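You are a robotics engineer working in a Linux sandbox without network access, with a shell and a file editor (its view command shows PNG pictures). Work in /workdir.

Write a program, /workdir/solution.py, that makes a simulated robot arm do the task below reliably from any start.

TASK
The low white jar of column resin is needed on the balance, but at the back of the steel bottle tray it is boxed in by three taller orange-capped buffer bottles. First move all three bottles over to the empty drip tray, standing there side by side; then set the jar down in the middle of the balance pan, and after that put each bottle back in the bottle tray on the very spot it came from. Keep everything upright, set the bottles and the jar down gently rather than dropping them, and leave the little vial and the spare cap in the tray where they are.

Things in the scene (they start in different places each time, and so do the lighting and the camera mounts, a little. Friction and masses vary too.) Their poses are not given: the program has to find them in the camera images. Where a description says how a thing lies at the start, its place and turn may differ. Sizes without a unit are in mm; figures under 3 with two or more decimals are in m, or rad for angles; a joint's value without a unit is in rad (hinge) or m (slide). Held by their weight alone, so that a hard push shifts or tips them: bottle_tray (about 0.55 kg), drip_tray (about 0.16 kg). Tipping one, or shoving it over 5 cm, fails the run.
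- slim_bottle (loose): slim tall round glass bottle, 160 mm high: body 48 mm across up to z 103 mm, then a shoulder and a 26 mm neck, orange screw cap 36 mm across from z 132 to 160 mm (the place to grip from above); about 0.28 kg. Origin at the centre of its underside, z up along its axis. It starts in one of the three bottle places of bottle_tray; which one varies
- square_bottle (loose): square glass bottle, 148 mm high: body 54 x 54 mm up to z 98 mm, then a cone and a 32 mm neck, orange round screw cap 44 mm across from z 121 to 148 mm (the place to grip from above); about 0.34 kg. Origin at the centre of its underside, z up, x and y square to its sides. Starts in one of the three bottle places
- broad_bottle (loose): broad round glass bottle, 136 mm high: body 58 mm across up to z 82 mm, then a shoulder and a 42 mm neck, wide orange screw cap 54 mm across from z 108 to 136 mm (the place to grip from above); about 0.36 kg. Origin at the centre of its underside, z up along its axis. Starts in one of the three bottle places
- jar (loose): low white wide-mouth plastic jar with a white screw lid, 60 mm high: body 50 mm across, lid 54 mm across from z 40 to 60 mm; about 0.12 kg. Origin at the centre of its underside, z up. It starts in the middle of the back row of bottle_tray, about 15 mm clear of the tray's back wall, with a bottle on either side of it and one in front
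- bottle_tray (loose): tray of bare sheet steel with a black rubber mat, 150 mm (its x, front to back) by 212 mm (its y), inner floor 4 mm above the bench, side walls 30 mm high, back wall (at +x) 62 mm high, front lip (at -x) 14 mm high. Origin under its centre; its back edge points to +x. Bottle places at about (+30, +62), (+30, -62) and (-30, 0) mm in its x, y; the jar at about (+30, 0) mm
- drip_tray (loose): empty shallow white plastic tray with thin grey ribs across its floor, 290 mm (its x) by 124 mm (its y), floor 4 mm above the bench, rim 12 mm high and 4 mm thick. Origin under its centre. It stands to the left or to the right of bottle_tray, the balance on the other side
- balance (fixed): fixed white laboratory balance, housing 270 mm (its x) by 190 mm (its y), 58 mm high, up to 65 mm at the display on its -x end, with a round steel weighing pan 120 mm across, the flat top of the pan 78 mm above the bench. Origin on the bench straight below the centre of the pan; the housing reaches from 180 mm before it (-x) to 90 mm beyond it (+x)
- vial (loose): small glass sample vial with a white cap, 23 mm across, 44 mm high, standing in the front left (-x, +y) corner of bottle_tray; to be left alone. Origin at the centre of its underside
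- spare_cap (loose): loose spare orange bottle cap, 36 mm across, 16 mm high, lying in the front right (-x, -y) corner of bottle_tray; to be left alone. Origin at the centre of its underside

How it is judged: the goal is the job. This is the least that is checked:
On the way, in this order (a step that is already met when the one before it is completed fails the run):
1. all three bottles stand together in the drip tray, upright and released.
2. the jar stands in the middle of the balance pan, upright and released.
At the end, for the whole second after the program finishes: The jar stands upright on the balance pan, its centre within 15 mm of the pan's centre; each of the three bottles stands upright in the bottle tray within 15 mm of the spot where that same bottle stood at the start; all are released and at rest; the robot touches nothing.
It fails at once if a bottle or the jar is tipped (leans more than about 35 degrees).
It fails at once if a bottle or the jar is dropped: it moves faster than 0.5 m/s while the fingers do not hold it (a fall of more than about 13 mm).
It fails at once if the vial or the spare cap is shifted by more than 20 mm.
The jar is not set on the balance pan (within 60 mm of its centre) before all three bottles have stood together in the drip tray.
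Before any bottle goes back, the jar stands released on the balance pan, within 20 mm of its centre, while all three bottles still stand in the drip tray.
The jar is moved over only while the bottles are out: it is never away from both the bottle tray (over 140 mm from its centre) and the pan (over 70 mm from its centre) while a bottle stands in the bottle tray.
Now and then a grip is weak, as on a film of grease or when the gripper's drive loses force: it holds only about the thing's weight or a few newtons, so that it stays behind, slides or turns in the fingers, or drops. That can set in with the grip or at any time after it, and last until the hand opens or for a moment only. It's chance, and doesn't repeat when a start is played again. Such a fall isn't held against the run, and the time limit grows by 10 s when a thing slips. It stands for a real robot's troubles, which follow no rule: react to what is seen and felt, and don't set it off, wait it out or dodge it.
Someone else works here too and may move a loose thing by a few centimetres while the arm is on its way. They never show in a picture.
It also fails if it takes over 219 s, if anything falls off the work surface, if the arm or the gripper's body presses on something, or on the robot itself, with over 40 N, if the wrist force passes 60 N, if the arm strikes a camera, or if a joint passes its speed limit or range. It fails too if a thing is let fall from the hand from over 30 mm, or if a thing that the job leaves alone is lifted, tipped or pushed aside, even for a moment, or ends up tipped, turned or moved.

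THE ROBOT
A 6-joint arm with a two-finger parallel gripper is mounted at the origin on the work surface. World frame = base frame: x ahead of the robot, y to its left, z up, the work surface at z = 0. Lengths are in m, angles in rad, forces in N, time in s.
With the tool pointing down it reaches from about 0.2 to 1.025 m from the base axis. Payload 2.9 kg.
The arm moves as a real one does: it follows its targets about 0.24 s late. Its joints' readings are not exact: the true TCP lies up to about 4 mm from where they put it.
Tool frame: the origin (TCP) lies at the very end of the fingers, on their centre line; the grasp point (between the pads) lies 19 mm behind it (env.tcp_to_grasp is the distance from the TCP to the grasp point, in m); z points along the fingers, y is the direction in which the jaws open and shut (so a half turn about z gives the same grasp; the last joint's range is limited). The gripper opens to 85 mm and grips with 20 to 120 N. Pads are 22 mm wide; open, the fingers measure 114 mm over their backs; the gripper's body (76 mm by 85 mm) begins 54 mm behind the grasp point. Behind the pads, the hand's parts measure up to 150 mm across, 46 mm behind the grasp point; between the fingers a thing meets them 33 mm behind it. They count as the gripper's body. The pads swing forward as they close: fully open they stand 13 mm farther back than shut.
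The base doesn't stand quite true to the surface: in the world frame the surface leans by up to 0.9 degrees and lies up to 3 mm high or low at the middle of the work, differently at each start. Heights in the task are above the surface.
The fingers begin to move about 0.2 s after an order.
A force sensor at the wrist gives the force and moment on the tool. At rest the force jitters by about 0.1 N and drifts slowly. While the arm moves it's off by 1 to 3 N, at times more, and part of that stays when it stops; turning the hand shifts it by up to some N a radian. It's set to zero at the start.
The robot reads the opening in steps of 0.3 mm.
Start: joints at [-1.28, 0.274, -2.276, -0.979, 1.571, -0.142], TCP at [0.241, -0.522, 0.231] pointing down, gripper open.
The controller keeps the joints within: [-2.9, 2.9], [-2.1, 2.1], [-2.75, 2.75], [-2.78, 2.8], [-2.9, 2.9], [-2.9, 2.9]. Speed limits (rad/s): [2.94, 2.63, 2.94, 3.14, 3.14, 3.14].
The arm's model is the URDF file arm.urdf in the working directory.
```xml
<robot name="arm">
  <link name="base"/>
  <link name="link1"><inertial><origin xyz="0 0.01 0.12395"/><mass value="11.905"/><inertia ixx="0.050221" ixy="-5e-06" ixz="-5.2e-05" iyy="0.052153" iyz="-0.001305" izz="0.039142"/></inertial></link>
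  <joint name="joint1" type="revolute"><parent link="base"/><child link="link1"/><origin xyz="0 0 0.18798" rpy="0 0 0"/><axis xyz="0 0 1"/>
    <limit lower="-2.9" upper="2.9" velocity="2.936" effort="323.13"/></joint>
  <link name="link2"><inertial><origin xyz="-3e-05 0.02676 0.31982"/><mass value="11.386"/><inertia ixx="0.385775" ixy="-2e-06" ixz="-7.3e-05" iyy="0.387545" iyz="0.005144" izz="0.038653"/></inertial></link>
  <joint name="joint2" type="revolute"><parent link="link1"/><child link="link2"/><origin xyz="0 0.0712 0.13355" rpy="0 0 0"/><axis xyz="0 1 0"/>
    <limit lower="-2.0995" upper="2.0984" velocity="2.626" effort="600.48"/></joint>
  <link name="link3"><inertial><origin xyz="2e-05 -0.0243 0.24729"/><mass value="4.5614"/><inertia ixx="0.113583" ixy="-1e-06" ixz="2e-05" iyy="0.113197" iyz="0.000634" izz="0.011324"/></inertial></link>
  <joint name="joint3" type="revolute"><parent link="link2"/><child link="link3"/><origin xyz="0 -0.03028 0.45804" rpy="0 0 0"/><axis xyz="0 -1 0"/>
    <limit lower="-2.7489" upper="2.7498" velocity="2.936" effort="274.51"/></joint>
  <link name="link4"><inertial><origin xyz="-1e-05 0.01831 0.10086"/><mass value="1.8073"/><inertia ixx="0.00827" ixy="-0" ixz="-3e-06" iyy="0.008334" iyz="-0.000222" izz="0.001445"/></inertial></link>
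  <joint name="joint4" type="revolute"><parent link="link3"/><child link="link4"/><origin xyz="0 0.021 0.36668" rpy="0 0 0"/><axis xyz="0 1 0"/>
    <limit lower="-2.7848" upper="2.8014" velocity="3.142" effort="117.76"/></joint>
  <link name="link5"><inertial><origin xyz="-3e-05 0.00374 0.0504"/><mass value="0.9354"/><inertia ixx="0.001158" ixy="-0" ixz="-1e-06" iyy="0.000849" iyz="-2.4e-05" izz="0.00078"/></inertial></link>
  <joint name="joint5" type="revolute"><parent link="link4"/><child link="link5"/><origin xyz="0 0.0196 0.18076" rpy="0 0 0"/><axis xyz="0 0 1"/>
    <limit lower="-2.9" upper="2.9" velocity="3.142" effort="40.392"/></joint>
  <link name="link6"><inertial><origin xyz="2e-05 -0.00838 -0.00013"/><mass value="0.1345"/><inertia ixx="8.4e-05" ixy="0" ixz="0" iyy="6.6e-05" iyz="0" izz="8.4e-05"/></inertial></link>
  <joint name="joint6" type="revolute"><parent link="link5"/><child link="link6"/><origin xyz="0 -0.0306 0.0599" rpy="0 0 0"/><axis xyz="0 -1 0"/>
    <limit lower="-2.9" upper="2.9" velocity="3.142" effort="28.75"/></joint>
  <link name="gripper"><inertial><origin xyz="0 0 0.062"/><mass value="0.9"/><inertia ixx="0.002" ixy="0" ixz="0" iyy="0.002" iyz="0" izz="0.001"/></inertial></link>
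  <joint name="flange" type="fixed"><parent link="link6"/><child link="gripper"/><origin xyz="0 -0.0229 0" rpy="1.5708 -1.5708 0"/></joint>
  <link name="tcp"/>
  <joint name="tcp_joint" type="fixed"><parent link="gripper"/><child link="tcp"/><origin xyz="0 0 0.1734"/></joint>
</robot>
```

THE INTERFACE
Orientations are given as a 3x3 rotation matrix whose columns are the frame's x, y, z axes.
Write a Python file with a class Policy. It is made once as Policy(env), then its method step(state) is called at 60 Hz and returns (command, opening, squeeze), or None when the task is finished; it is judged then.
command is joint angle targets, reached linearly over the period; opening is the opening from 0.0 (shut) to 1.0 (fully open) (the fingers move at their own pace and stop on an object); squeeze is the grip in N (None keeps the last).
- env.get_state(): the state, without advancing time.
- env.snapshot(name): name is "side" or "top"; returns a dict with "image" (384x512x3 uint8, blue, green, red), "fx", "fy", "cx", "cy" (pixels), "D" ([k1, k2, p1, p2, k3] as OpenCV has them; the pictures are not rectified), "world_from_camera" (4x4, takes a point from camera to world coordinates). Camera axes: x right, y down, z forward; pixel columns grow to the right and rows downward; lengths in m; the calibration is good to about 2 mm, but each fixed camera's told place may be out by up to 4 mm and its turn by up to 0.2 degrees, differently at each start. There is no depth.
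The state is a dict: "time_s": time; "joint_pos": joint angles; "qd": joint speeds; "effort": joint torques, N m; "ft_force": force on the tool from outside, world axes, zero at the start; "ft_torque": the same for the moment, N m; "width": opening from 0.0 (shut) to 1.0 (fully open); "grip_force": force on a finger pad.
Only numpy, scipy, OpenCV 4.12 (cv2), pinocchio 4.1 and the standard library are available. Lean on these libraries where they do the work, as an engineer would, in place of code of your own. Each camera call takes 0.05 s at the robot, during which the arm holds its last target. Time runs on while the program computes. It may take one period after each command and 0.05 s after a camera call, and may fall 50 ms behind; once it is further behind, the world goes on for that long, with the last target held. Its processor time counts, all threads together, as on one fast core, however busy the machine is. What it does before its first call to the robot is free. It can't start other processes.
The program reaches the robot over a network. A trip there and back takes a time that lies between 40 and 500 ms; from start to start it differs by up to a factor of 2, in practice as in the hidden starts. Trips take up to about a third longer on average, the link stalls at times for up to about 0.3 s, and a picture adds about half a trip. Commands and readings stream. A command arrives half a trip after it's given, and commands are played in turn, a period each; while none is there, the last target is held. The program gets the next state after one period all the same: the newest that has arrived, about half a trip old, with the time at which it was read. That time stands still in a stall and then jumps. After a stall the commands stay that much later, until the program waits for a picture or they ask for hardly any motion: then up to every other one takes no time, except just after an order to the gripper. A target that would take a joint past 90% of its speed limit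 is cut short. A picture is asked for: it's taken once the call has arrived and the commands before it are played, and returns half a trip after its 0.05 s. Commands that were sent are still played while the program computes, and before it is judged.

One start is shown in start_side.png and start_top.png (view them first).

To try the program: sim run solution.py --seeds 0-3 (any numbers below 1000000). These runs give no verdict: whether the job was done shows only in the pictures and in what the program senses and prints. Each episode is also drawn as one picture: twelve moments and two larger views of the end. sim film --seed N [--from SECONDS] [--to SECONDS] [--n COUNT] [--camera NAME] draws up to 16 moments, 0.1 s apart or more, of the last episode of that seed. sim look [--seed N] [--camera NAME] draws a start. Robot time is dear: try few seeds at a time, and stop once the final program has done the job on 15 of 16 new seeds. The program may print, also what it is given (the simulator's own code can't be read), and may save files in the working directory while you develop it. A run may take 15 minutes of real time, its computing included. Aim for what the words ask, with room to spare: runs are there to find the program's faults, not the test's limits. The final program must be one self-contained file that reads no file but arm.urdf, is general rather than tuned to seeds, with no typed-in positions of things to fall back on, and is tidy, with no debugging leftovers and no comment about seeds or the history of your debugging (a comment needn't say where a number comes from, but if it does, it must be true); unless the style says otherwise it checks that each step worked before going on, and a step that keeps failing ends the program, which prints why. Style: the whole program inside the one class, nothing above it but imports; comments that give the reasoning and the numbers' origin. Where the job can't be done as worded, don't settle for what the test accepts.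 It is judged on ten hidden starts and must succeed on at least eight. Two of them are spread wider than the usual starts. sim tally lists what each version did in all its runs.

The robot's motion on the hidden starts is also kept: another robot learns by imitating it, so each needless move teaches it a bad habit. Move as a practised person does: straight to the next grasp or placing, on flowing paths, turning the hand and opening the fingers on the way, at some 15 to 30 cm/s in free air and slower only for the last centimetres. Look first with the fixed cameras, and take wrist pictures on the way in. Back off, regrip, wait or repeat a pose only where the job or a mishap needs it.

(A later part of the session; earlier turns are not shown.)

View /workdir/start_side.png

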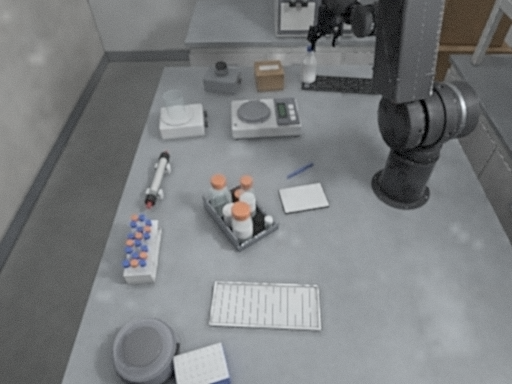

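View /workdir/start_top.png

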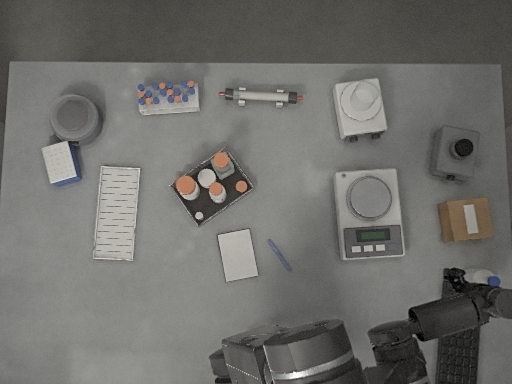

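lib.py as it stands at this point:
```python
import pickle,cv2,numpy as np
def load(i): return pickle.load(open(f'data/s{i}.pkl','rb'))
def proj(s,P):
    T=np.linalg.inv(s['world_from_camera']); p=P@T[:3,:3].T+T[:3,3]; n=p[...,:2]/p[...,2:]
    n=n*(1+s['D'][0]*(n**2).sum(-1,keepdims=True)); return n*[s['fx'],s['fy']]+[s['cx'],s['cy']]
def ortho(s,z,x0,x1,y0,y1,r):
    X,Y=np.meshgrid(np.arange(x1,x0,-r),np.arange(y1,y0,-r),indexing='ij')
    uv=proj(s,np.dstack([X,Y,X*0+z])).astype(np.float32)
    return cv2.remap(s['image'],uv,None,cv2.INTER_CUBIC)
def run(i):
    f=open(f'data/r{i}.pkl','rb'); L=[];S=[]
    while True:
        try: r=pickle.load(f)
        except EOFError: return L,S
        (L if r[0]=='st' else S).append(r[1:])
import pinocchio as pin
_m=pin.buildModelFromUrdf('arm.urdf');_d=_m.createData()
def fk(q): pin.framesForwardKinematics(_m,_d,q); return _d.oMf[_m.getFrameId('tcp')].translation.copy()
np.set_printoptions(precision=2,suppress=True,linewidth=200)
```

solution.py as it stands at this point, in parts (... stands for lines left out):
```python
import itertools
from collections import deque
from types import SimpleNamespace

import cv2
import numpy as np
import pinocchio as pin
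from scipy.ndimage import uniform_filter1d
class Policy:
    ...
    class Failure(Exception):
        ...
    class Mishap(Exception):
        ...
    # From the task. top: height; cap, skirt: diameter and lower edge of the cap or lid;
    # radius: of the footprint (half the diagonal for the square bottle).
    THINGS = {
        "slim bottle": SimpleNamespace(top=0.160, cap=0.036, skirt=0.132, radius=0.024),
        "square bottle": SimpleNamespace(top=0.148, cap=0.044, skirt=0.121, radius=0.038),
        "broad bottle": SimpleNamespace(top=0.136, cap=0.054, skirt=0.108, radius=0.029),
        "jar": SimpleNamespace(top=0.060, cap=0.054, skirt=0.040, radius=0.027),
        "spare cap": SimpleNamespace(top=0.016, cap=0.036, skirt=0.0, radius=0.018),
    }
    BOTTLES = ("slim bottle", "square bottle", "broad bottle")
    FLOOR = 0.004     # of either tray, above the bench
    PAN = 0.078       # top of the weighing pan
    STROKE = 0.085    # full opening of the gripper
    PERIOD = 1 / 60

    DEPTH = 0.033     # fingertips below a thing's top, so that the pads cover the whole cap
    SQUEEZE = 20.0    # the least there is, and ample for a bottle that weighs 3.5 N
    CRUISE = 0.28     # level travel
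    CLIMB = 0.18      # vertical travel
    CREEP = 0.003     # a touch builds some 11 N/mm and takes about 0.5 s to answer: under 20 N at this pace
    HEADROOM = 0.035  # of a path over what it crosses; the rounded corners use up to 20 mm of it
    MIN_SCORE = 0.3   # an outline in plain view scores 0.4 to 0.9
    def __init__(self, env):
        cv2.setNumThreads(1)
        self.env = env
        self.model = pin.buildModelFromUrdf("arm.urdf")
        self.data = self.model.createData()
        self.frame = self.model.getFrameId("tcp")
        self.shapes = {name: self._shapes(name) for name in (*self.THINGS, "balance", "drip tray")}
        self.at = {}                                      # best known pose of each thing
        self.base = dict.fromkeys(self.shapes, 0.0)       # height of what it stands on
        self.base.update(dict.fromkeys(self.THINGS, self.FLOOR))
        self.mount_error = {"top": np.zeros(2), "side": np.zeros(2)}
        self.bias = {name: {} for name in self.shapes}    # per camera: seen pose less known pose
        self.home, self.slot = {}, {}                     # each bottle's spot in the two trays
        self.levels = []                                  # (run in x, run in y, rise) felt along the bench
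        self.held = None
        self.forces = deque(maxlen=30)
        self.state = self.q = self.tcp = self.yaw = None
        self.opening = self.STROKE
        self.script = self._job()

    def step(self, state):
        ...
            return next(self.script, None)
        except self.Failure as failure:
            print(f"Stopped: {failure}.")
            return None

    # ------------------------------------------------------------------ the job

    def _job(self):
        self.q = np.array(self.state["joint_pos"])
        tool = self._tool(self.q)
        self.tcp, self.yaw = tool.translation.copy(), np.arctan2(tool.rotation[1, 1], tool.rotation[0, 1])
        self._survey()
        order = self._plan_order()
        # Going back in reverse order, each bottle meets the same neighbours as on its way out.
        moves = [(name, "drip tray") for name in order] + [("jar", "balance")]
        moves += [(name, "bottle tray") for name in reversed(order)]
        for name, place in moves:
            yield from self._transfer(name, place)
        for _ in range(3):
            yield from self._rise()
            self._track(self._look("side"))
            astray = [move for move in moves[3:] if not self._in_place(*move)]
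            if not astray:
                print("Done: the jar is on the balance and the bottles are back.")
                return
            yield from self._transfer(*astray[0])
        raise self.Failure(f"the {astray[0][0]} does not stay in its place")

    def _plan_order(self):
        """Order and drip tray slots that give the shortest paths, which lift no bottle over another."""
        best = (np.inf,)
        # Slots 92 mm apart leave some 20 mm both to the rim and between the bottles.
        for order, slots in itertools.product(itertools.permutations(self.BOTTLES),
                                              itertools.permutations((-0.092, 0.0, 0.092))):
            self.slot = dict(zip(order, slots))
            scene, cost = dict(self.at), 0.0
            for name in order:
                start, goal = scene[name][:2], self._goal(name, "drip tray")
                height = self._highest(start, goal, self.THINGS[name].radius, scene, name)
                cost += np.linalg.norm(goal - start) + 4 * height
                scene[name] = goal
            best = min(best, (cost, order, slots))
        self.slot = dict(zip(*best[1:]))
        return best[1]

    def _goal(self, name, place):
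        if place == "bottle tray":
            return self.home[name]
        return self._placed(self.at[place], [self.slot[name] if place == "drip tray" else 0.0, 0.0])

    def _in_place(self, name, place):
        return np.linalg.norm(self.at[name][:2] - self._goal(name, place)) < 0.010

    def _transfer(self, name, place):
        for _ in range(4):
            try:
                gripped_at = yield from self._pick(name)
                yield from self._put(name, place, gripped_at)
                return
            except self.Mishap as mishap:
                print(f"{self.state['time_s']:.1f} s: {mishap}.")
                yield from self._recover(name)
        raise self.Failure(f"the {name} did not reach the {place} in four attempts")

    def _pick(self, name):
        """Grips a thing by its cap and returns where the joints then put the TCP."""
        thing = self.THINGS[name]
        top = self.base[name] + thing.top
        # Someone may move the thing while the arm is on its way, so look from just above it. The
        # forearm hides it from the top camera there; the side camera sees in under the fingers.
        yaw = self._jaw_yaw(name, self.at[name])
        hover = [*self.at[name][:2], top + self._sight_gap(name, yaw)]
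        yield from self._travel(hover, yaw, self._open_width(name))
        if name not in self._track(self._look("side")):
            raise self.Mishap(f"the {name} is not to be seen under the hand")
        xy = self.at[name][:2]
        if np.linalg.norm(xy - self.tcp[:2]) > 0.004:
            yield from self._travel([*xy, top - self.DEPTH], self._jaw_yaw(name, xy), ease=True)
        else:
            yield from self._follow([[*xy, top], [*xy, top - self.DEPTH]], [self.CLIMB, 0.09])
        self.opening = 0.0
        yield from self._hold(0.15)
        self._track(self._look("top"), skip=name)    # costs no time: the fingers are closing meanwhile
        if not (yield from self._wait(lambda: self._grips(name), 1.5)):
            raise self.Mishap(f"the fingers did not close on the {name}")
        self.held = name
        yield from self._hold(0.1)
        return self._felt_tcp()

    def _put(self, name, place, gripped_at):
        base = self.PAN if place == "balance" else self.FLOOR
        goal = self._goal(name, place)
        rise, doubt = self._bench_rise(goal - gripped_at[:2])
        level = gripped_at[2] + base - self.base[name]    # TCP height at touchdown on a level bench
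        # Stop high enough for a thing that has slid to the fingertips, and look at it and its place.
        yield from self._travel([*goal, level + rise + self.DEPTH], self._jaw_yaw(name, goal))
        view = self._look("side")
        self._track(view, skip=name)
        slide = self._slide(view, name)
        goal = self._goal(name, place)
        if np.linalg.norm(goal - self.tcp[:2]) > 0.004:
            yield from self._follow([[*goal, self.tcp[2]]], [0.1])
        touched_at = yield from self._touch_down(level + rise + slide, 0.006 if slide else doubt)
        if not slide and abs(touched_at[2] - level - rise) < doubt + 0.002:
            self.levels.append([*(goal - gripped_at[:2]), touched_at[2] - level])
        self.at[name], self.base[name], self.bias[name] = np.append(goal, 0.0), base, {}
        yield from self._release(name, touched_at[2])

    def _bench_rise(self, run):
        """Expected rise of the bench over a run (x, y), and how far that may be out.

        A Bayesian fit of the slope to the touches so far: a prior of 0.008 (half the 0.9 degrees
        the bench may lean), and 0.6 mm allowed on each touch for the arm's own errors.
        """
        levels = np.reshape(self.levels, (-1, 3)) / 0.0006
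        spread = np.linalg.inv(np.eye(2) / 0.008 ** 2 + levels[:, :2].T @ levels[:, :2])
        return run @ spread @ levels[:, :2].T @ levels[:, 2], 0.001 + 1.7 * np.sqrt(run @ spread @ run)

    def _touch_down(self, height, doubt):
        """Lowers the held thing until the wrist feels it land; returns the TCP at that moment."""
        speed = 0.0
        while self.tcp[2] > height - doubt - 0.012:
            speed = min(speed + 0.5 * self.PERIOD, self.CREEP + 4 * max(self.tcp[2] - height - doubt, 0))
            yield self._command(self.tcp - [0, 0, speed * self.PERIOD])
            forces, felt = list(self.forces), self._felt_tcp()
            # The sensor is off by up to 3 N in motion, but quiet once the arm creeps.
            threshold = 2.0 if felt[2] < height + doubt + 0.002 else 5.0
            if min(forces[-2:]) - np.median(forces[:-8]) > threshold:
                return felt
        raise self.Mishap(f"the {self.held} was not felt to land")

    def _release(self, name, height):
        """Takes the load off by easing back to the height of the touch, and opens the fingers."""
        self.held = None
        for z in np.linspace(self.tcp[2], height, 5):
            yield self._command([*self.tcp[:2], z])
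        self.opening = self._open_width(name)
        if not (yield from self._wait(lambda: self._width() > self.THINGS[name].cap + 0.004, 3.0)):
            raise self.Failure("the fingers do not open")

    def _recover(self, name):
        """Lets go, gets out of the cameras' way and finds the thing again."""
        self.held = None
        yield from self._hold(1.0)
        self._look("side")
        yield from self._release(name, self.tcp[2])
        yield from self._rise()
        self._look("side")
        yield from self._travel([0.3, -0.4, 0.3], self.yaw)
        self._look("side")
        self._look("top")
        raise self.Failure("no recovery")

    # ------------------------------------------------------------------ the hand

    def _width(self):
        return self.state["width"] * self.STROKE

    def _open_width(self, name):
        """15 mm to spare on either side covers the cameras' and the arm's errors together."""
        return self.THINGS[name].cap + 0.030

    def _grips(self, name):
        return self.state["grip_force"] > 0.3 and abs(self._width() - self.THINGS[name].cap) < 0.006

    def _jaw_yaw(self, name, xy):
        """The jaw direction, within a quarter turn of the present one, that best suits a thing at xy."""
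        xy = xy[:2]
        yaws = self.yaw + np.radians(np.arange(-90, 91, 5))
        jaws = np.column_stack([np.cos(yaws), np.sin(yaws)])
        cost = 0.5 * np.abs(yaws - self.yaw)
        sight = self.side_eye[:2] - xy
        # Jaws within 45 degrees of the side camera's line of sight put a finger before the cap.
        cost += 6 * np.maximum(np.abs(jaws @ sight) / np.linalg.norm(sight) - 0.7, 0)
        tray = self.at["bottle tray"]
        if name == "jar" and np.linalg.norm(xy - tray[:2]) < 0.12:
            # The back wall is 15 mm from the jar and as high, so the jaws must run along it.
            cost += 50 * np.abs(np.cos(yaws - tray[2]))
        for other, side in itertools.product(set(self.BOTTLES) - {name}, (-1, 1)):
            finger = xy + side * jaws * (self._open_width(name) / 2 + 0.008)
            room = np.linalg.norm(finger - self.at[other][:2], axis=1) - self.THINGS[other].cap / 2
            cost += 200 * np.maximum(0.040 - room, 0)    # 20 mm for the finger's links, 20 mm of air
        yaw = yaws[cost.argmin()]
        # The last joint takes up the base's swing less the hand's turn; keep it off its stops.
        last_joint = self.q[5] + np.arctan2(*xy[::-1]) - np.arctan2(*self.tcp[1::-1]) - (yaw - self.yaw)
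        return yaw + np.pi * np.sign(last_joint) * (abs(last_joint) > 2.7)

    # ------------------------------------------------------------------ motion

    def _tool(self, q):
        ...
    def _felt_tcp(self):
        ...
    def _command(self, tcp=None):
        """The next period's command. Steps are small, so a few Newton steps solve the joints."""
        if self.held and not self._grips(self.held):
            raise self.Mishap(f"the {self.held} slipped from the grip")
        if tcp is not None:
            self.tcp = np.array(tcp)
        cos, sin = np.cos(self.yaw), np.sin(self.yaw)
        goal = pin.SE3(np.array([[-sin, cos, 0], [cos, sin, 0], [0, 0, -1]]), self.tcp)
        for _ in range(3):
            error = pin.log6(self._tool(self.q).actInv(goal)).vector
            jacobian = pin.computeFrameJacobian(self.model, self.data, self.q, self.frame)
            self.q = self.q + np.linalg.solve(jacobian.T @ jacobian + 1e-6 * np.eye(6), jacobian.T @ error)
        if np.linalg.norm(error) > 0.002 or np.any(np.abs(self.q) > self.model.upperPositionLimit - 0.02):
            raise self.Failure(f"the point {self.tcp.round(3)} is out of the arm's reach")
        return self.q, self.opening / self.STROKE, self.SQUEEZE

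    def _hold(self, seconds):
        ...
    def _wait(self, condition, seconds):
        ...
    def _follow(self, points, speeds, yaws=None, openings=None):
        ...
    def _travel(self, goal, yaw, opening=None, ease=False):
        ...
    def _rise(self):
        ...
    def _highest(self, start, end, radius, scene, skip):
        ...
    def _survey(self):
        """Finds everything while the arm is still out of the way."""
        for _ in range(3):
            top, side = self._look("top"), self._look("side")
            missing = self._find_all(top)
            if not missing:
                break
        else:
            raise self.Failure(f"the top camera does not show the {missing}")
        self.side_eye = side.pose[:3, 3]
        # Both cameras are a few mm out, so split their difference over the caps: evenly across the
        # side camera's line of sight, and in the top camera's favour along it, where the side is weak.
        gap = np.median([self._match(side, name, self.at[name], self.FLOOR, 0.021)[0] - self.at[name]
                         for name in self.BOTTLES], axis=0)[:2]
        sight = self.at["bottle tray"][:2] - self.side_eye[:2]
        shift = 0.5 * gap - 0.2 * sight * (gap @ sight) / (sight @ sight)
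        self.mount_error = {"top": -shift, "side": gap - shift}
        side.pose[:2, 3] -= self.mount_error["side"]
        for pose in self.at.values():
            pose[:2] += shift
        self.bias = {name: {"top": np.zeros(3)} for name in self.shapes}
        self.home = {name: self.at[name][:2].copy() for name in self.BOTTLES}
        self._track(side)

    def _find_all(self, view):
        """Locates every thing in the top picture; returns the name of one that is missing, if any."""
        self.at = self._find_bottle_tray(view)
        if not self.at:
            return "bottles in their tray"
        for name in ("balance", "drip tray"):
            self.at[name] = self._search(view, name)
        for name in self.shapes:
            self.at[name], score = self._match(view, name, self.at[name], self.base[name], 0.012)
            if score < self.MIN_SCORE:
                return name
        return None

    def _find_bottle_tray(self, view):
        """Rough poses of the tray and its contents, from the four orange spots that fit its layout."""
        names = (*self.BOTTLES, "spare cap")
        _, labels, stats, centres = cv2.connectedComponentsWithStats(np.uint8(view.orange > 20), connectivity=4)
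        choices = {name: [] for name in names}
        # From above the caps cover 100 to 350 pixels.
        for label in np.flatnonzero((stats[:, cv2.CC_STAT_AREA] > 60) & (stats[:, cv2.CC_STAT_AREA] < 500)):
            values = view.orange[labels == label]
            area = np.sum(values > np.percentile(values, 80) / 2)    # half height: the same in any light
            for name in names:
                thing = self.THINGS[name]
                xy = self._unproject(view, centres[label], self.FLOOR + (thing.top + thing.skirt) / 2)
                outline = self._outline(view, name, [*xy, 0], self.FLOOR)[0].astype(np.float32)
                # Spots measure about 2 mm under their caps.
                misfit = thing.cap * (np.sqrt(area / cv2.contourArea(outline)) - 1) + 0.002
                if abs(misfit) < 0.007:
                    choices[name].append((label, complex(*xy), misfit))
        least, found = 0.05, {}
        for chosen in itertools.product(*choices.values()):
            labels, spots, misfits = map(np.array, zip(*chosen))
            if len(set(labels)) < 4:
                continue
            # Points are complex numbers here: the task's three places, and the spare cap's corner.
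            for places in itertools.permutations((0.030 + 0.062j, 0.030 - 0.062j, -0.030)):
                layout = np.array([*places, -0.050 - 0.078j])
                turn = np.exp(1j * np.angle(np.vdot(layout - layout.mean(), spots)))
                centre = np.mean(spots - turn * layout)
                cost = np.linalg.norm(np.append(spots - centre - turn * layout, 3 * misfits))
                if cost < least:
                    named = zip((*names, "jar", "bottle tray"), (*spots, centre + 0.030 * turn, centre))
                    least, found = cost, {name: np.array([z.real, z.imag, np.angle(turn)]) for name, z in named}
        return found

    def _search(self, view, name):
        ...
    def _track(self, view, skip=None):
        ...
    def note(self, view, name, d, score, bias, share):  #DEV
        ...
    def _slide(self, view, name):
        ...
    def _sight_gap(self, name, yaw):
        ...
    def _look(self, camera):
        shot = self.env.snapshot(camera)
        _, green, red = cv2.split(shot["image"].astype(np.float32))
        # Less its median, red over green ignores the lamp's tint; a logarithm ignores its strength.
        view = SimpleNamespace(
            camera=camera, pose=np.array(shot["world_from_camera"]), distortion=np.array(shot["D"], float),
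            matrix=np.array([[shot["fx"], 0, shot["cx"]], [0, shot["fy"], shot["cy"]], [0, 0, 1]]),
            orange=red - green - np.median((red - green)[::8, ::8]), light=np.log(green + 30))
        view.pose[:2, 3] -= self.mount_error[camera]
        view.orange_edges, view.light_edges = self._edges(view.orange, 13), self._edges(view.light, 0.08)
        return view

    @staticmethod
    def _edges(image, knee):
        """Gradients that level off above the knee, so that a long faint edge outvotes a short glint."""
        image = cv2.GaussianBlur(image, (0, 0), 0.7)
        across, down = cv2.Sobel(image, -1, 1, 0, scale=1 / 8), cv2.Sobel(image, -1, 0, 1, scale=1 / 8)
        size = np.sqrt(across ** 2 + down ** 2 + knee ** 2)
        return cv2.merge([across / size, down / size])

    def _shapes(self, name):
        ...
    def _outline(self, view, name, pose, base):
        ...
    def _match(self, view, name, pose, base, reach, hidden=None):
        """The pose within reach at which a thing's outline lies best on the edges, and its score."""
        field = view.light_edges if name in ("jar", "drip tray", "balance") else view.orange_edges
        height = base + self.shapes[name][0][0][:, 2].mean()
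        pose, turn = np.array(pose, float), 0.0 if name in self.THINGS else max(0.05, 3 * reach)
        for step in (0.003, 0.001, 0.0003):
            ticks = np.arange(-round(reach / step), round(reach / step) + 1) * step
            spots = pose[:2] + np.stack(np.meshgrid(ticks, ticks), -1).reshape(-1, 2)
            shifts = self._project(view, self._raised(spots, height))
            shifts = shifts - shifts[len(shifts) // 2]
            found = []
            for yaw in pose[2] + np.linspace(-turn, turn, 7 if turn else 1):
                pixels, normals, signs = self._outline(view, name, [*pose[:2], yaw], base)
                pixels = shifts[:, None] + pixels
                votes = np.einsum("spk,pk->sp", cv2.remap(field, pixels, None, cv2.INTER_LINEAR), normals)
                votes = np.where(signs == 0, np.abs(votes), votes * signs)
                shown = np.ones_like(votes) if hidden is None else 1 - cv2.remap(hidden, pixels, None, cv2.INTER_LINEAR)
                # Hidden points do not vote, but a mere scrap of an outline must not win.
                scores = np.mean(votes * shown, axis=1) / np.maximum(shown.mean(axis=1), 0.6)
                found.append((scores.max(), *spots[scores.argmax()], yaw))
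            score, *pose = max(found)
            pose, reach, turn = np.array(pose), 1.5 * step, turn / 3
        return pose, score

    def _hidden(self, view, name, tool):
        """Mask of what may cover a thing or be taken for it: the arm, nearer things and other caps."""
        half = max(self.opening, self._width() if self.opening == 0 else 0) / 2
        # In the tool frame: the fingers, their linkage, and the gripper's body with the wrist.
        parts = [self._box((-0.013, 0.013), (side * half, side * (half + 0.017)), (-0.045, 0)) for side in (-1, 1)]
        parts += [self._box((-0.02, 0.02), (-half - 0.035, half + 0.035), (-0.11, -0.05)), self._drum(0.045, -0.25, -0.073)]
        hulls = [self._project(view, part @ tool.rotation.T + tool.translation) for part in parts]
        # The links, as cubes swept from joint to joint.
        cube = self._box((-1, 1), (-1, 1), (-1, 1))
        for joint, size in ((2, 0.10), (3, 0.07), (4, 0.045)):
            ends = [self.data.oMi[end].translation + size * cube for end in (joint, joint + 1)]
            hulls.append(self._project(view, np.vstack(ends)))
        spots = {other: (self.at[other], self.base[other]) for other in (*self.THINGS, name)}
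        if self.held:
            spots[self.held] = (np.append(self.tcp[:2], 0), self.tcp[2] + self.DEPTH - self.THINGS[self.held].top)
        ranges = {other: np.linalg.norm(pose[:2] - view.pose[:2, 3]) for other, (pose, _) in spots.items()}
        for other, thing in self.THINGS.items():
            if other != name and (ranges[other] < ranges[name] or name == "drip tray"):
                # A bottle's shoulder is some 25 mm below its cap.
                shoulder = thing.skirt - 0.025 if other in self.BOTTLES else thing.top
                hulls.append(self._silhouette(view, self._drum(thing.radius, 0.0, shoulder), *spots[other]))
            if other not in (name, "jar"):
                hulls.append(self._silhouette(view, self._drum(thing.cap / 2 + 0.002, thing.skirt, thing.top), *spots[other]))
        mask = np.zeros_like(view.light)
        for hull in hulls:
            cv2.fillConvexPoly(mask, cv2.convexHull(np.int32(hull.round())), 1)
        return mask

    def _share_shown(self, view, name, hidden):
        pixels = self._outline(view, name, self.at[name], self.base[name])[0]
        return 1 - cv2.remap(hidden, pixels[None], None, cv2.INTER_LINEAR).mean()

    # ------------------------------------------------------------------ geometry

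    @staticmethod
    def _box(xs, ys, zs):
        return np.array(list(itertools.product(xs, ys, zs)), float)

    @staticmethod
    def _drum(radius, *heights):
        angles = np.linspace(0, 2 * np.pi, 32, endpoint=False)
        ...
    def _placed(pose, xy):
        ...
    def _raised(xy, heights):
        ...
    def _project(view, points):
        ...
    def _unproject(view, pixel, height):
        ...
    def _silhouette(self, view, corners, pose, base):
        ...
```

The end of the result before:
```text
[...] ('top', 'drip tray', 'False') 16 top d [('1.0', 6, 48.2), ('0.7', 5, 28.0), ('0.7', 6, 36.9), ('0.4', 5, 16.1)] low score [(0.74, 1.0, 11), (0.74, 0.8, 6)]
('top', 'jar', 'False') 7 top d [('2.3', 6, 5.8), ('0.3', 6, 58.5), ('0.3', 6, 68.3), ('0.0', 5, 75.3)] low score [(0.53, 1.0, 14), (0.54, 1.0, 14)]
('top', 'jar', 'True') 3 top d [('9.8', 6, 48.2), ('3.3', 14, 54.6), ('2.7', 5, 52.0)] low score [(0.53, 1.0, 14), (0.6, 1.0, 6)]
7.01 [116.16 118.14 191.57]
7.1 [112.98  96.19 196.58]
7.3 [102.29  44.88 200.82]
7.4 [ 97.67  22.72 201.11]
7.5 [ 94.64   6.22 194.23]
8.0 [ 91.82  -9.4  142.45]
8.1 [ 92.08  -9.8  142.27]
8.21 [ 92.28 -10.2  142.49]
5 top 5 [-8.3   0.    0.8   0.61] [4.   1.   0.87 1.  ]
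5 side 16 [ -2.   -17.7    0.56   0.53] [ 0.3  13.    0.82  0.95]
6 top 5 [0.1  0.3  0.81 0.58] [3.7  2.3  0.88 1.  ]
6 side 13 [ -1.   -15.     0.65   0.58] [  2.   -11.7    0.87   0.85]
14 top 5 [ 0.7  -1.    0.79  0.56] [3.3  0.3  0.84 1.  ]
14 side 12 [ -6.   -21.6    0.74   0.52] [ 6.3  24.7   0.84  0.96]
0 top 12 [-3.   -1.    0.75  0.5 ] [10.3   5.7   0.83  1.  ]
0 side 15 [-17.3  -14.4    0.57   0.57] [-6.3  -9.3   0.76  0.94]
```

```bash
cd /workdir; cat > ed.py <<'E'
import re
class Ed:
    def __init__(s,f='solution.py'): s.f=f; s.s=open(f).read()
    def rep(s,a,b):
        assert s.s.count(a)==1,(s.s.count(a),a); s.s=s.s.replace(a,b)
    def fn(s,name,new):
        i=s.s.index(f'    def {name}('); m=re.search(r'\n\n    (def |@|# ---)',s.s[i:]); j=i+m.start()+1
        s.s=s.s[:i]+new.lstrip('\n')+s.s[j:]
    def save(s,f=None): open(f or s.f,'w').write(s.s)
E
python3 - <<'E'
from ed import Ed
e=Ed()
e.rep('''radius=0.018),
    }''','''radius=0.018),
        "vial": SimpleNamespace(top=0.044, cap=0.023, skirt=0.034, radius=0.012),    # skirt estimated
    }''')
e.rep('''    FLOOR = 0.004 ''','''    MARKERS = ("spare cap", "vial")    # never touched, so they show where the bottle tray is
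    FLOOR = 0.004 ''')
e.rep('''        self.home, self.slot = {}, {}                     # each bottle's spot in the two trays
''','''        self.start = {}                                   # each thing's pose at the start
        self.slot = {}                                    # each bottle's spot along the drip tray
        self.last_grip = {}                               # the hand's yaw when it let each thing go
        self.moving, self.missing = set(), set()          # when last in view: had moved, was not there
''')
e.rep('''        self.forces = deque(maxlen=30)
''','''        self.shaken = False                               # whether the present grip has wavered
        self.forces = deque(maxlen=30)                    # the last half second's vertical wrist forces
        self.sent = deque(maxlen=12)                      # in a picture the arm is some 0.2 s behind
''')
e.rep("self.state = self.q = self.tcp = self.yaw = None","self.state = self.q = self.tcp = self.yaw = self.side_eye = None")
e.rep('''        return self.q, self.opening''','''        self.sent.append(self.q)
        return self.q, self.opening''')
e.rep('''        if self.held and not self._grips(self.held):
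            raise self.Mishap(f"the {self.held} slipped from the grip")
''','')
e.fn('_job','''
    def _job(self):
        self.q = np.array(self.state["joint_pos"])
        self.sent.append(self.q)
        tool = self._tool(self.q)
        self.tcp, self.yaw = tool.translation.copy(), np.arctan2(tool.rotation[1, 1], tool.rotation[0, 1])
        self._survey()
        order = self._plan_order()
        parked, weighed = [(name, "drip tray") for name in order], [("jar", "balance")]
        # Going back in reverse order, each bottle meets the same neighbours as on its way out.
        returned = [(name, "bottle tray") for name in reversed(order)]
        yield from self._bring_about(parked + weighed)
        for _ in range(3):
            yield from self._bring_about(weighed + returned)
            yield from self._rise()
            self._watch()
            if not self.missing and all(self._in_place(*move) for move in weighed + returned):
                print("Done: the jar is on the balance and the bottles are back.")
                return
        raise self.Failure("the things do not stay in their places")

    def _bring_about(self, moves):
        """Makes the first of the moves that is still owed, until none is."""
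        attempts = Counter()
        while True:
            for name in sorted(self.missing):
                yield from self._find_again(name, self.at[name][:2])
            owed = [move for move in moves if not self._in_place(*move)]
            if not owed:
                return
            name, place = owed[0]
            attempts[name] += 1
            if attempts[name] > 4:
                raise self.Failure(f"the {name} did not reach the {place} in four attempts")
            try:
                gripped_at = yield from self._pick(name)
                yield from self._put(name, place, gripped_at)
            except self.Mishap as mishap:
                print(f"{self.state['time_s']:.1f} s: {mishap}.")
                yield from self._recover(name)
''')
e.rep("import deque","import Counter, deque")
e.rep('''            return self.home[name]
''','''            return (self.start[name] + self.at[place] - self.start[place])[:2]
''')
e.rep('''        self.home = {name: self.at[name][:2].copy() for name in self.BOTTLES}
''','''        self.bias["balance"]["side"] = self._match(side, "balance", self.at["balance"], 0.0, 0.015)[0] - self.at["balance"]
        self.start = dict(self.at)
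''')
e.fn('_in_place','''
    def _in_place(self, name, place):
        if place == "drip tray":
            # Anywhere on its floor will do: 141 by 58 mm from the middle, less the slimmest bottle's radius.
            return np.all(np.abs(self._local(self.at[place], self.at[name])) < [0.117, 0.034])
        return np.linalg.norm(self.at[name][:2] - self._goal(name, place)) < 0.010
''')
e.fn('_transfer','XXX'); e.rep('XXX\n','')
e.fn('_pick','''
    def _pick(self, name):
        """Grips a thing by its cap and returns where the joints then put the TCP."""
        thing = self.THINGS[name]
        top = self.base[name] + thing.top
        # Taken as it was left, a thing sits in the fingers as before, and that error cancels out.
        yaw = self._jaw_yaw(name, self.at[name], self.last_grip.get(name))
        yield from self._travel([*self.at[name][:2], top + self._sight_gap(name, yaw)], yaw, self._open_width(name))
        self._watch(name)
        if name in self.missing:
            raise self.Mishap(f"the {name} is not under the hand")
        xy = self.at[name][:2]
        if np.linalg.norm(xy - self.tcp[:2]) > 0.004:
            yaw = self._jaw_yaw(name, xy, yaw)
            yield from self._follow([[*xy, self.tcp[2]]], [self.CLIMB], [yaw])
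        yield from self._follow([[*xy, top], [*xy, top - self.DEPTH]], [self.CLIMB, self.CLIMB / 2])
        self.opening = 0.0
        yield from self._hold(0.15)
        self._track(self._look("top"), skip=name)    # costs no time: the fingers are closing meanwhile
        closed = yield from self._wait(lambda: self._width() < thing.cap + 0.003, 1.5)
        firm = yield from self._wait(lambda: self.state["grip_force"] > self.SQUEEZE / 2, 0.5)
        if not (closed and firm) or self._width() < thing.cap - 0.006:
            raise self.Mishap(f"the fingers got no firm grip on the {name}")
        self.held, self.shaken = name, False
        yield from self._hold(0.1)
        return self._felt_tcp()
''')
e.fn('_put','''
    def _put(self, name, place, gripped_at):
        """Carries the held thing to its place, sets it down and lets go."""
        base = self.PAN if place == "balance" else self.FLOOR
        goal = self._goal(name, place)
        rise, doubt = self._bench_rise(goal - gripped_at[:2])
        level = gripped_at[2] + base - self.base[name]    # TCP height at touchdown on a level bench
        turn_in_hand = self.at[name][2] - self.yaw
        # A bottle goes back turned as it stood: the square one has little room for its corners.
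        yaw = self._jaw_yaw(name, goal, self.start[name][2] - turn_in_hand if place == "bottle tray" else None)
        # Stop high enough for a thing that has slid to the fingertips, and look at it and its place.
        yield from self._carrying(self._travel([*goal, level + rise + self.DEPTH], yaw), gripped_at)
        yield from self._hold(0.1)
        slide = self._slide(self._watch(place), place)
        goal = self._goal(name, place)
        if np.linalg.norm(goal - self.tcp[:2]) > 0.002:
            yield from self._follow([[*goal, self.tcp[2]]], [self.CLIMB])
        sure = not self.shaken and slide < 0.008 and self.base[name] in (self.FLOOR, self.PAN)
        if not sure:
            print(f"{self.state['time_s']:.1f} s: the {name} may hang low in the fingers.")
            rise, doubt = rise + max(slide, 0), doubt + 0.008
        touched_at = yield from self._touch_down(level + rise + doubt, level - 0.02)
        print("   touch", name, "slide %.1f" % (slide * 1e3), self.shaken, "err %.1f doubt %.1f" % ((touched_at[2] - level - rise) * 1e3, doubt * 1e3))  #DEV
        if sure and abs(touched_at[2] - level - rise) < doubt + 0.002:
            self.levels.append([*(goal - gripped_at[:2]), touched_at[2] - level])
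        self.at[name], self.base[name] = np.append(goal, self.yaw + turn_in_hand), base
        self.bias[name], self.last_grip[name] = {}, self.yaw
        # Easing back to the height of the touch takes the load off before the fingers open.
        for z in np.linspace(self.tcp[2], touched_at[2], 5):
            yield self._command([*self.tcp[:2], z])
        yield from self._release(name)

    def _carrying(self, motion, gripped_at):
        """Plays a motion while minding the grip, whose force stays within 0.1 N as long as all is well."""
        grips = []
        for command in motion:
            yield command
            self._check_held()
            if np.linalg.norm(self._felt_tcp() - gripped_at) > 0.008:
                grips.append(self.state["grip_force"])
        self.shaken = len(grips) > 0 and np.ptp(grips) > 0.25
        print("   ptp %.2f" % np.ptp(grips))  #DEV
''')
e.fn('_touch_down','''
    def _touch_down(self, highest, lowest):
        """Lowers the held thing until it is felt to land, between two TCP heights; returns the TCP then."""
        speed = 0.0
        self.forces.clear()
        while self.tcp[2] > lowest:
            speed = min(speed + 0.5 * self.PERIOD, self.CREEP + 4 * max(self.tcp[2] - highest, 0))
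            yield self._command(self.tcp - [0, 0, speed * self.PERIOD])
            self._check_held()
            forces, felt = list(self.forces), self._felt_tcp()
            # The sensor is off by up to 3 N in motion, but quiet once the arm creeps.
            threshold = 1.5 if felt[2] < highest + 0.001 else 4.5
            if len(forces) > 12 and min(forces[-2:]) - np.median(forces[:-8]) > threshold:
                return felt
        raise self.Mishap(f"the {self.held} was not felt to land")
''')
e.fn('_release','''
    def _release(self, name):
        self.held, self.opening = None, self._open_width(name)
        if not (yield from self._wait(lambda: self._width() > self.THINGS[name].cap + 0.004, 3.0)):
            raise self.Failure("the fingers do not open")
''')
e.fn('_recover','''
    def _recover(self, name):
        """Lets go, and sees whether the thing has stayed where it was or has to be looked for."""
        lost_at = self._felt_tcp()[:2]
        yield from self._release(name)
        yield from self._rise()
        if self._track(self._look("side")).get(name, np.inf) > 0.010:
            yield from self._find_again(name, lost_at)

    def _find_again(self, name, near):
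        """Swings the arm out of the way and searches round a point. Only for a thing that stands
        upright do both cameras show the top at the same spot, and only at its true height."""
        # Off to the right the arm is behind the thing for the side camera; 0.3 m up it clears the clutter.
        aside = self._placed([0, 0, -0.7], near)
        yield from self._follow([[*self.tcp[:2], 0.3], [*aside, 0.3]], [self.CLIMB, self.CRUISE],
                                [self.yaw, self._unwound(self.yaw, aside)])
        top, side = self._look("top"), self._look("side")
        self._track(top, skip=name)
        hidden_top, hidden_side = self._hidden(top, name), self._hidden(side, name)
        found = []
        for base, centre in itertools.product((self.FLOOR, 0.058, self.PAN), (near, self.at[name][:2])):
            pose, top_score = self._match(top, name, [*centre, self.at[name][2]], base, 0.12, hidden_top)
            side_pose, side_score = self._match(side, name, pose, base, 0.009, hidden_side)
            surface = self._surface(pose)
            if abs(surface - base) < 0.01:
                found.append((min(top_score, side_score), surface, *pose))
        score, surface, *pose = max(found, default=(0.0, 0.0))
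        print("   refound", score, surface, pose)  #DEV
        if score < self.MIN_SCORE:
            raise self.Failure(f"the {name} is nowhere to be seen standing upright")
        self.at[name], self.base[name], self.bias[name] = np.array(pose), surface, {"top": np.zeros(3)}
        self.last_grip.pop(name, None)
        self.missing.discard(name)

    def _surface(self, pose):
        """Height of whatever a thing stands on at a pose."""
        x, y = self._local(self.at["balance"], pose)
        if -0.180 < x < 0.090 and abs(y) < 0.095:
            return self.PAN if np.hypot(x, y) < 0.060 else 0.058
        for tray, half_size in (("bottle tray", (0.075, 0.106)), ("drip tray", (0.145, 0.062))):
            if np.all(np.abs(self._local(self.at[tray], pose)) < half_size):
                return self.FLOOR
        return 0.0
'''.replace("side_pose, side_score","_, side_score"))
e.fn('_grips','''
    def _check_held(self):
        if self._width() < self.THINGS[self.held].cap - 0.008:
            raise self.Mishap(f"the {self.held} slipped out of the fingers")
''')
e.rep('''    def _jaw_yaw(self, name, xy):
        """The jaw direction, within a quarter turn of the present one, that best suits a thing at xy."""
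        xy = xy[:2]
        yaws = self.yaw + np.radians(np.arange(-90, 91, 5))
''','''    def _jaw_yaw(self, name, xy, wanted=None):
        """The jaw direction, within a quarter turn of the present one, that best suits a thing at xy."""
        xy = xy[:2]
        yaws = self.yaw + np.radians(np.arange(-85, 91, 5))
''')
e.rep('''        sight = self.side_eye[:2] - xy
''','''        if wanted is not None:
            cost += 8 * np.abs(np.sin(yaws - wanted))
        sight = self.side_eye[:2] - xy
''')
e.rep('''        yaw = yaws[cost.argmin()]
        # The last joint takes up the base's swing less the hand's turn; keep it off its stops.
''','''        return self._unwound(yaws[cost.argmin()], xy)

    def _unwound(self, yaw, xy):
        """The yaw, or the same grip a half turn away if the last joint would near its stop at xy."""
''')
e.fn('_track','''
    def _watch(self, target=None):
        """Looks from just above the work, as someone may have moved it while the arm was on its way.

        The forearm then blocks the top camera, but the side camera sees in under the hand. A picture
        may catch a thing in mid-move, so any change calls for another. Returns the last picture.
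        """
        for again in range(4):
            view = self._look("side")
            shifts = self._track(view, skip=self.held)
            stirred = not again and 0.003 < shifts.get(target, 0.0)
            if not stirred and not self.moving & shifts.keys():
                break
        return view

    def _track(self, view, skip=None):
        """Follows the loose things in a new picture; returns how far each one it shows has moved."""
        shifts = {}
        for name in ("drip tray", *self.THINGS):
            if name == skip:
                continue
            hidden = self._hidden(view, name)
            shown = self._share_shown(view, name, hidden)
            if shown < (0.8 if name in self.MARKERS else 0.5):
                continue
            bias = self.bias[name].get(view.camera)
            expected = self.at[name] + (0 if bias is None else bias)
            pose, score = self._match(view, name, expected, self.base[name], 0.006, hidden)
            far_pose, far_score = self._match(view, name, expected, self.base[name], 0.054, hidden)
            if far_score > max(1.15 * score, 0.4):
                pose, score = far_pose, far_score
            self.note(view, name, pose - expected, score, bias, shown)  #DEV
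            if score < self.MIN_SCORE:
                if shown > 0.8 and name in (*self.BOTTLES, "jar"):
                    self.missing.add(name)
                continue
            self.missing.discard(name)
            shifts[name] = np.linalg.norm((pose - expected)[:2])
            # A camera repeats its own earlier reading more closely than it agrees with the arm.
            if shifts[name] > (0.013 if bias is None else 0.003 if name in self.moving else 0.009):
                print(f"{self.state['time_s']:.1f} s: the {name} has moved by {shifts[name] * 1000:.0f} mm.")
                self.at[name] = self.at[name] + pose - expected
                self.moving.add(name)
            else:
                self.moving.discard(name)
                if bias is None:
                    self.bias[name][view.camera], shifts[name] = pose - expected, 0.0
        # The bottle tray has gone no farther than the marker in it that has moved the least.
        drifts = [self.at[name] - self.start[name] for name in self.MARKERS if name in shifts]
        if drifts:
            self.at["bottle tray"] = self.start["bottle tray"] + min(drifts, key=np.linalg.norm)
        return shifts
''')
e.fn('_slide','''
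    def _slide(self, view, place):
        """How far the held thing is seen to have slid down the pads, to within some 6 mm."""
        name, tcp = self.held, self._tool(view.joints).translation
        pose = np.append(tcp[:2], 0) + self.bias.get(place, {}).get("side", 0)
        base = tcp[2] + self.DEPTH - self.THINGS[name].top
        slides = np.arange(-0.006, self.DEPTH, 0.002)
        scores = [self._match(view, name, pose, base - slide, 0.0)[1] for slide in slides]
        print("   slidescore %.2f" % max(scores))  #DEV
        return slides[np.argmax(uniform_filter1d(scores, 5))]
''')
e.rep('''        for name in self.shapes:
            self.at[name], score = self._match(view, name, self.at[name], self.base[name], 0.012)
''','''        for name in self.shapes:
            self.at[name], score = self._match(view, name, self.at[name], self.base[name], 0.012)
''')
e.rep('''                    named = zip((*names, "jar", "bottle tray"), (*spots, centre + 0.030 * turn, centre))
''','''                    others = centre + turn * np.array([0.030, -0.050 + 0.078j, 0])
                    named = zip((*names, "jar", "vial", "bottle tray"), (*spots, *others))
''')
e.rep('''view.light_edges if name in ("jar", "drip tray", "balance") else view.orange_edges''','''view.orange_edges if name in (*self.BOTTLES, "spare cap") else view.light_edges''')
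e.rep('''        view.pose[:2, 3] -= self.mount_error[camera]
''','''        view.pose[:2, 3] -= self.mount_error[camera]
        view.joints = self.sent[0]
        self.sent.extend([self.q] * self.sent.maxlen)    # the arm has caught up during the call
''')
e.rep('''    def _hidden(self, view, name, tool):''','''    def _hidden(self, view, name):''')
e.rep('''        half = max(self.opening, self._width() if self.opening == 0 else 0) / 2
''','''        tool, half = self._tool(view.joints), (self.opening or self._width()) / 2
''')
e.rep('''            spots[self.held] = (np.append(self.tcp[:2], 0), self.tcp[2] + self.DEPTH - self.THINGS[self.held].top)
''','''            *xy, z = tool.translation
            spots[self.held] = (np.append(xy, 0), z + self.DEPTH - self.THINGS[self.held].top)
''')
e.rep('''if other not in (name, "jar"):''','''if other not in (name, "jar", "vial"):''')
e.rep('''    @staticmethod
    def _raised(''','''    def _local(self, frame, pose):
        """Position of a pose in the frame of another."""
        return self._placed([0, 0, -frame[2]], pose[:2] - frame[:2])

    @staticmethod
    def _raised(''')
e.save()
E
cat > tv2.py <<'E'
from lib import *; import solution,time,io,contextlib,glob
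class E:
    def __init__(s,i): s.d=load(i)
    def snapshot(s,n): return s.d[n]
for i in range(24):
    e=E(i);p=solution.Policy(e);t=time.time()
    with contextlib.redirect_stdout(io.StringIO()) as o: r=p.step(e.d['st'])
    sc=dict(p.at);H=[]
    for n in p.slot: g=p._goal(n,'drip tray');H.append(p._highest(sc[n][:2],g,p.THINGS[n].radius,sc,n));sc[n]=g
    print(i,'%.2f'%(time.time()-t),r is not None,p._local(p.at['bottle tray'],p.at['vial'])*1e3,p.bias['balance']['side'][:2]*1e3,p.bias['drip tray'].get('side',np.ones(2))[:2]*1e3,np.array(H),[l for l in o.getvalue().split('\n') if 'vial' in l or 'moved' in l or 'Stop' in l],p.missing)
E
python3 tv2.py
```

```text
0 0.38 True [-49.38  81.3 ] [ 0.3 -7.3] [3.7 1. ] [0.06 0.06 0.06] ['   0.0 side vial [ 2.  -0.7  0. ] 0.93 True 1.00'] set()
1 0.36 True [-55.67  76.69] [ 1.3 -2.3] [ 1.3 -4.3] [0.06 0.06 0.06] ['   0.0 side vial [2.7 0.3 0. ] 0.93 True 1.00'] set()
2 0.36 True [-56.98  84.35] [ 2.  -2.6] [2.4 2.3] [0.06 0.06 0.06] ['   0.0 side vial [ 1.7 -0.3  0. ] 0.94 True 1.00'] set()
3 0.35 True [-53.09  79.21] [3.7 1.7] [-0.7 -0.6] [0.06 0.06 0.06] ['   0.0 side vial [1.4 3.6 0. ] 0.92 True 1.00'] set()
4 0.37 True [-56.14  78.61] [-0.4 -3.3] [ 1.4 -6.7] [0.06 0.06 0.06] ['   0.0 side vial [ 3.3 -2.7  0. ] 0.91 True 1.00'] set()
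5 0.35 True [-50.71  77.01] [0.  1.6] [-3.  -6.3] [0.06 0.06 0.06] ['   0.0 side vial [-0.3  1.6  0. ] 0.92 True 1.00'] set()
6 0.33 True [-53.    79.39] [-1.1  4.3] [0.3 0.6] [0.06 0.06 0.06] ['   0.0 side vial [1.  4.3 0. ] 0.93 True 1.00'] set()
7 0.33 True [-51.45  80.72] [-0.6 -4.3] [-1.6  2. ] [0.06 0.06 0.06] ['   0.0 side vial [ 0.3 -0.3  0. ] 0.94 True 1.00'] set()
8 0.33 True [-50.14  79.33] [-0.7 -0.1] [-1.  -0.4] [0.06 0.06 0.06] ['   0.0 side vial [0.  1.7 0. ] 0.93 True 1.00'] set()
9 0.35 True [-55.4   81.29] [ 4. -6.] [-0.6 -7. ] [0.06 0.06 0.06] ['   0.0 side vial [0.  0.6 0. ] 0.92 True 1.00'] set()
10 0.36 True [-56.36  81.11] [-1.7 -4.6] [ 2.7 -0.3] [0.06 0.06 0.06] ['   0.0 side vial [0. 0. 0.] 0.91 True 1.00'] set()
11 0.35 True [-51.64  77.94] [1.7 0.4] [1.3 2.3] [0.06 0.06 0.06] ['   0.0 side vial [4.7 2.3 0. ] 0.90 True 1.00'] set()
12 0.33 True [-49.24  83.04] [-2.   5.6] [ -0.6 -10.6] [0.06 0.06 0.06] ['   0.0 side vial [0.3 4.3 0. ] 0.94 True 1.00'] set()
13 0.36 True [-54.82  81.48] [ 1. -1.] [0.7 1.7] [0.06 0.06 0.06] ['   0.0 side vial [1.3 1.7 0. ] 0.94 True 1.00'] set()
14 0.36 True [-47.99  84.4 ] [1.  5.7] [0.7 3.3] [0.06 0.06 0.06] ['   0.0 side vial [0.3 3.3 0. ] 0.95 True 1.00'] set()
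15 0.34 True [-56.95  83.46] [0.7 5.3] [ 2.3 -4.7] [0.06 0.06 0.06] ['   0.0 side vial [ 2.  -1.3  0. ] 0.93 True 1.00'] set()
16 0.34 True [-58.01  80.61] [-0.7  4. ] [  2.5 -10.9] [0.06 0.06 0.06] ['   0.0 side vial [5.4 2.  0. ] 0.67 True 1.00'] set()
17 0.37 True [-56.01  85.08] [ 0.7 -2.4] [ 0.  -4.3] [0.06 0.06 0.06] ['   0.0 side vial [0.3 0.6 0. ] 0.93 True 1.00'] set()
18 0.37 True [-54.14  82.78] [3.  2.7] [-1.3  1. ] [0.06 0.06 0.06] ['   0.0 side vial [1.4 2.6 0. ] 0.93 True 1.00'] set()
19 0.38 True [-52.49  77.2 ] [1.7 5.3] [0.  0.6] [0.06 0.06 0.06] ['   0.0 side vial [1.7 2.6 0. ] 0.93 True 1.00'] set()
20 0.39 True [-55.18  79.59] [0.  1.7] [1. 4.] [0.06 0.06 0.06] ['   0.0 side vial [2.3 2.7 0. ] 0.95 True 1.00'] set()
21 0.38 True [-48.71  80.01] [ 1.4 -4. ] [-0.3 -5. ] [0.06 0.06 0.06] ['   0.0 side vial [ 0.3 -0.6  0. ] 0.94 True 1.00'] set()
22 0.36 True [-51.27  82.01] [ 2.3 -6.6] [-0.3 -2.7] [0.06 0.06 0.06] ['   0.0 side vial [ 0.3 -1.3  0. ] 0.94 True 1.00'] set()
23 0.36 True [-48.4   85.52] [-0.7  5.4] [-1.  -4.6] [0.06 0.06 0.06] ['   0.0 side vial [1.7 3.3 0. ] 0.93 True 1.00'] set()
```

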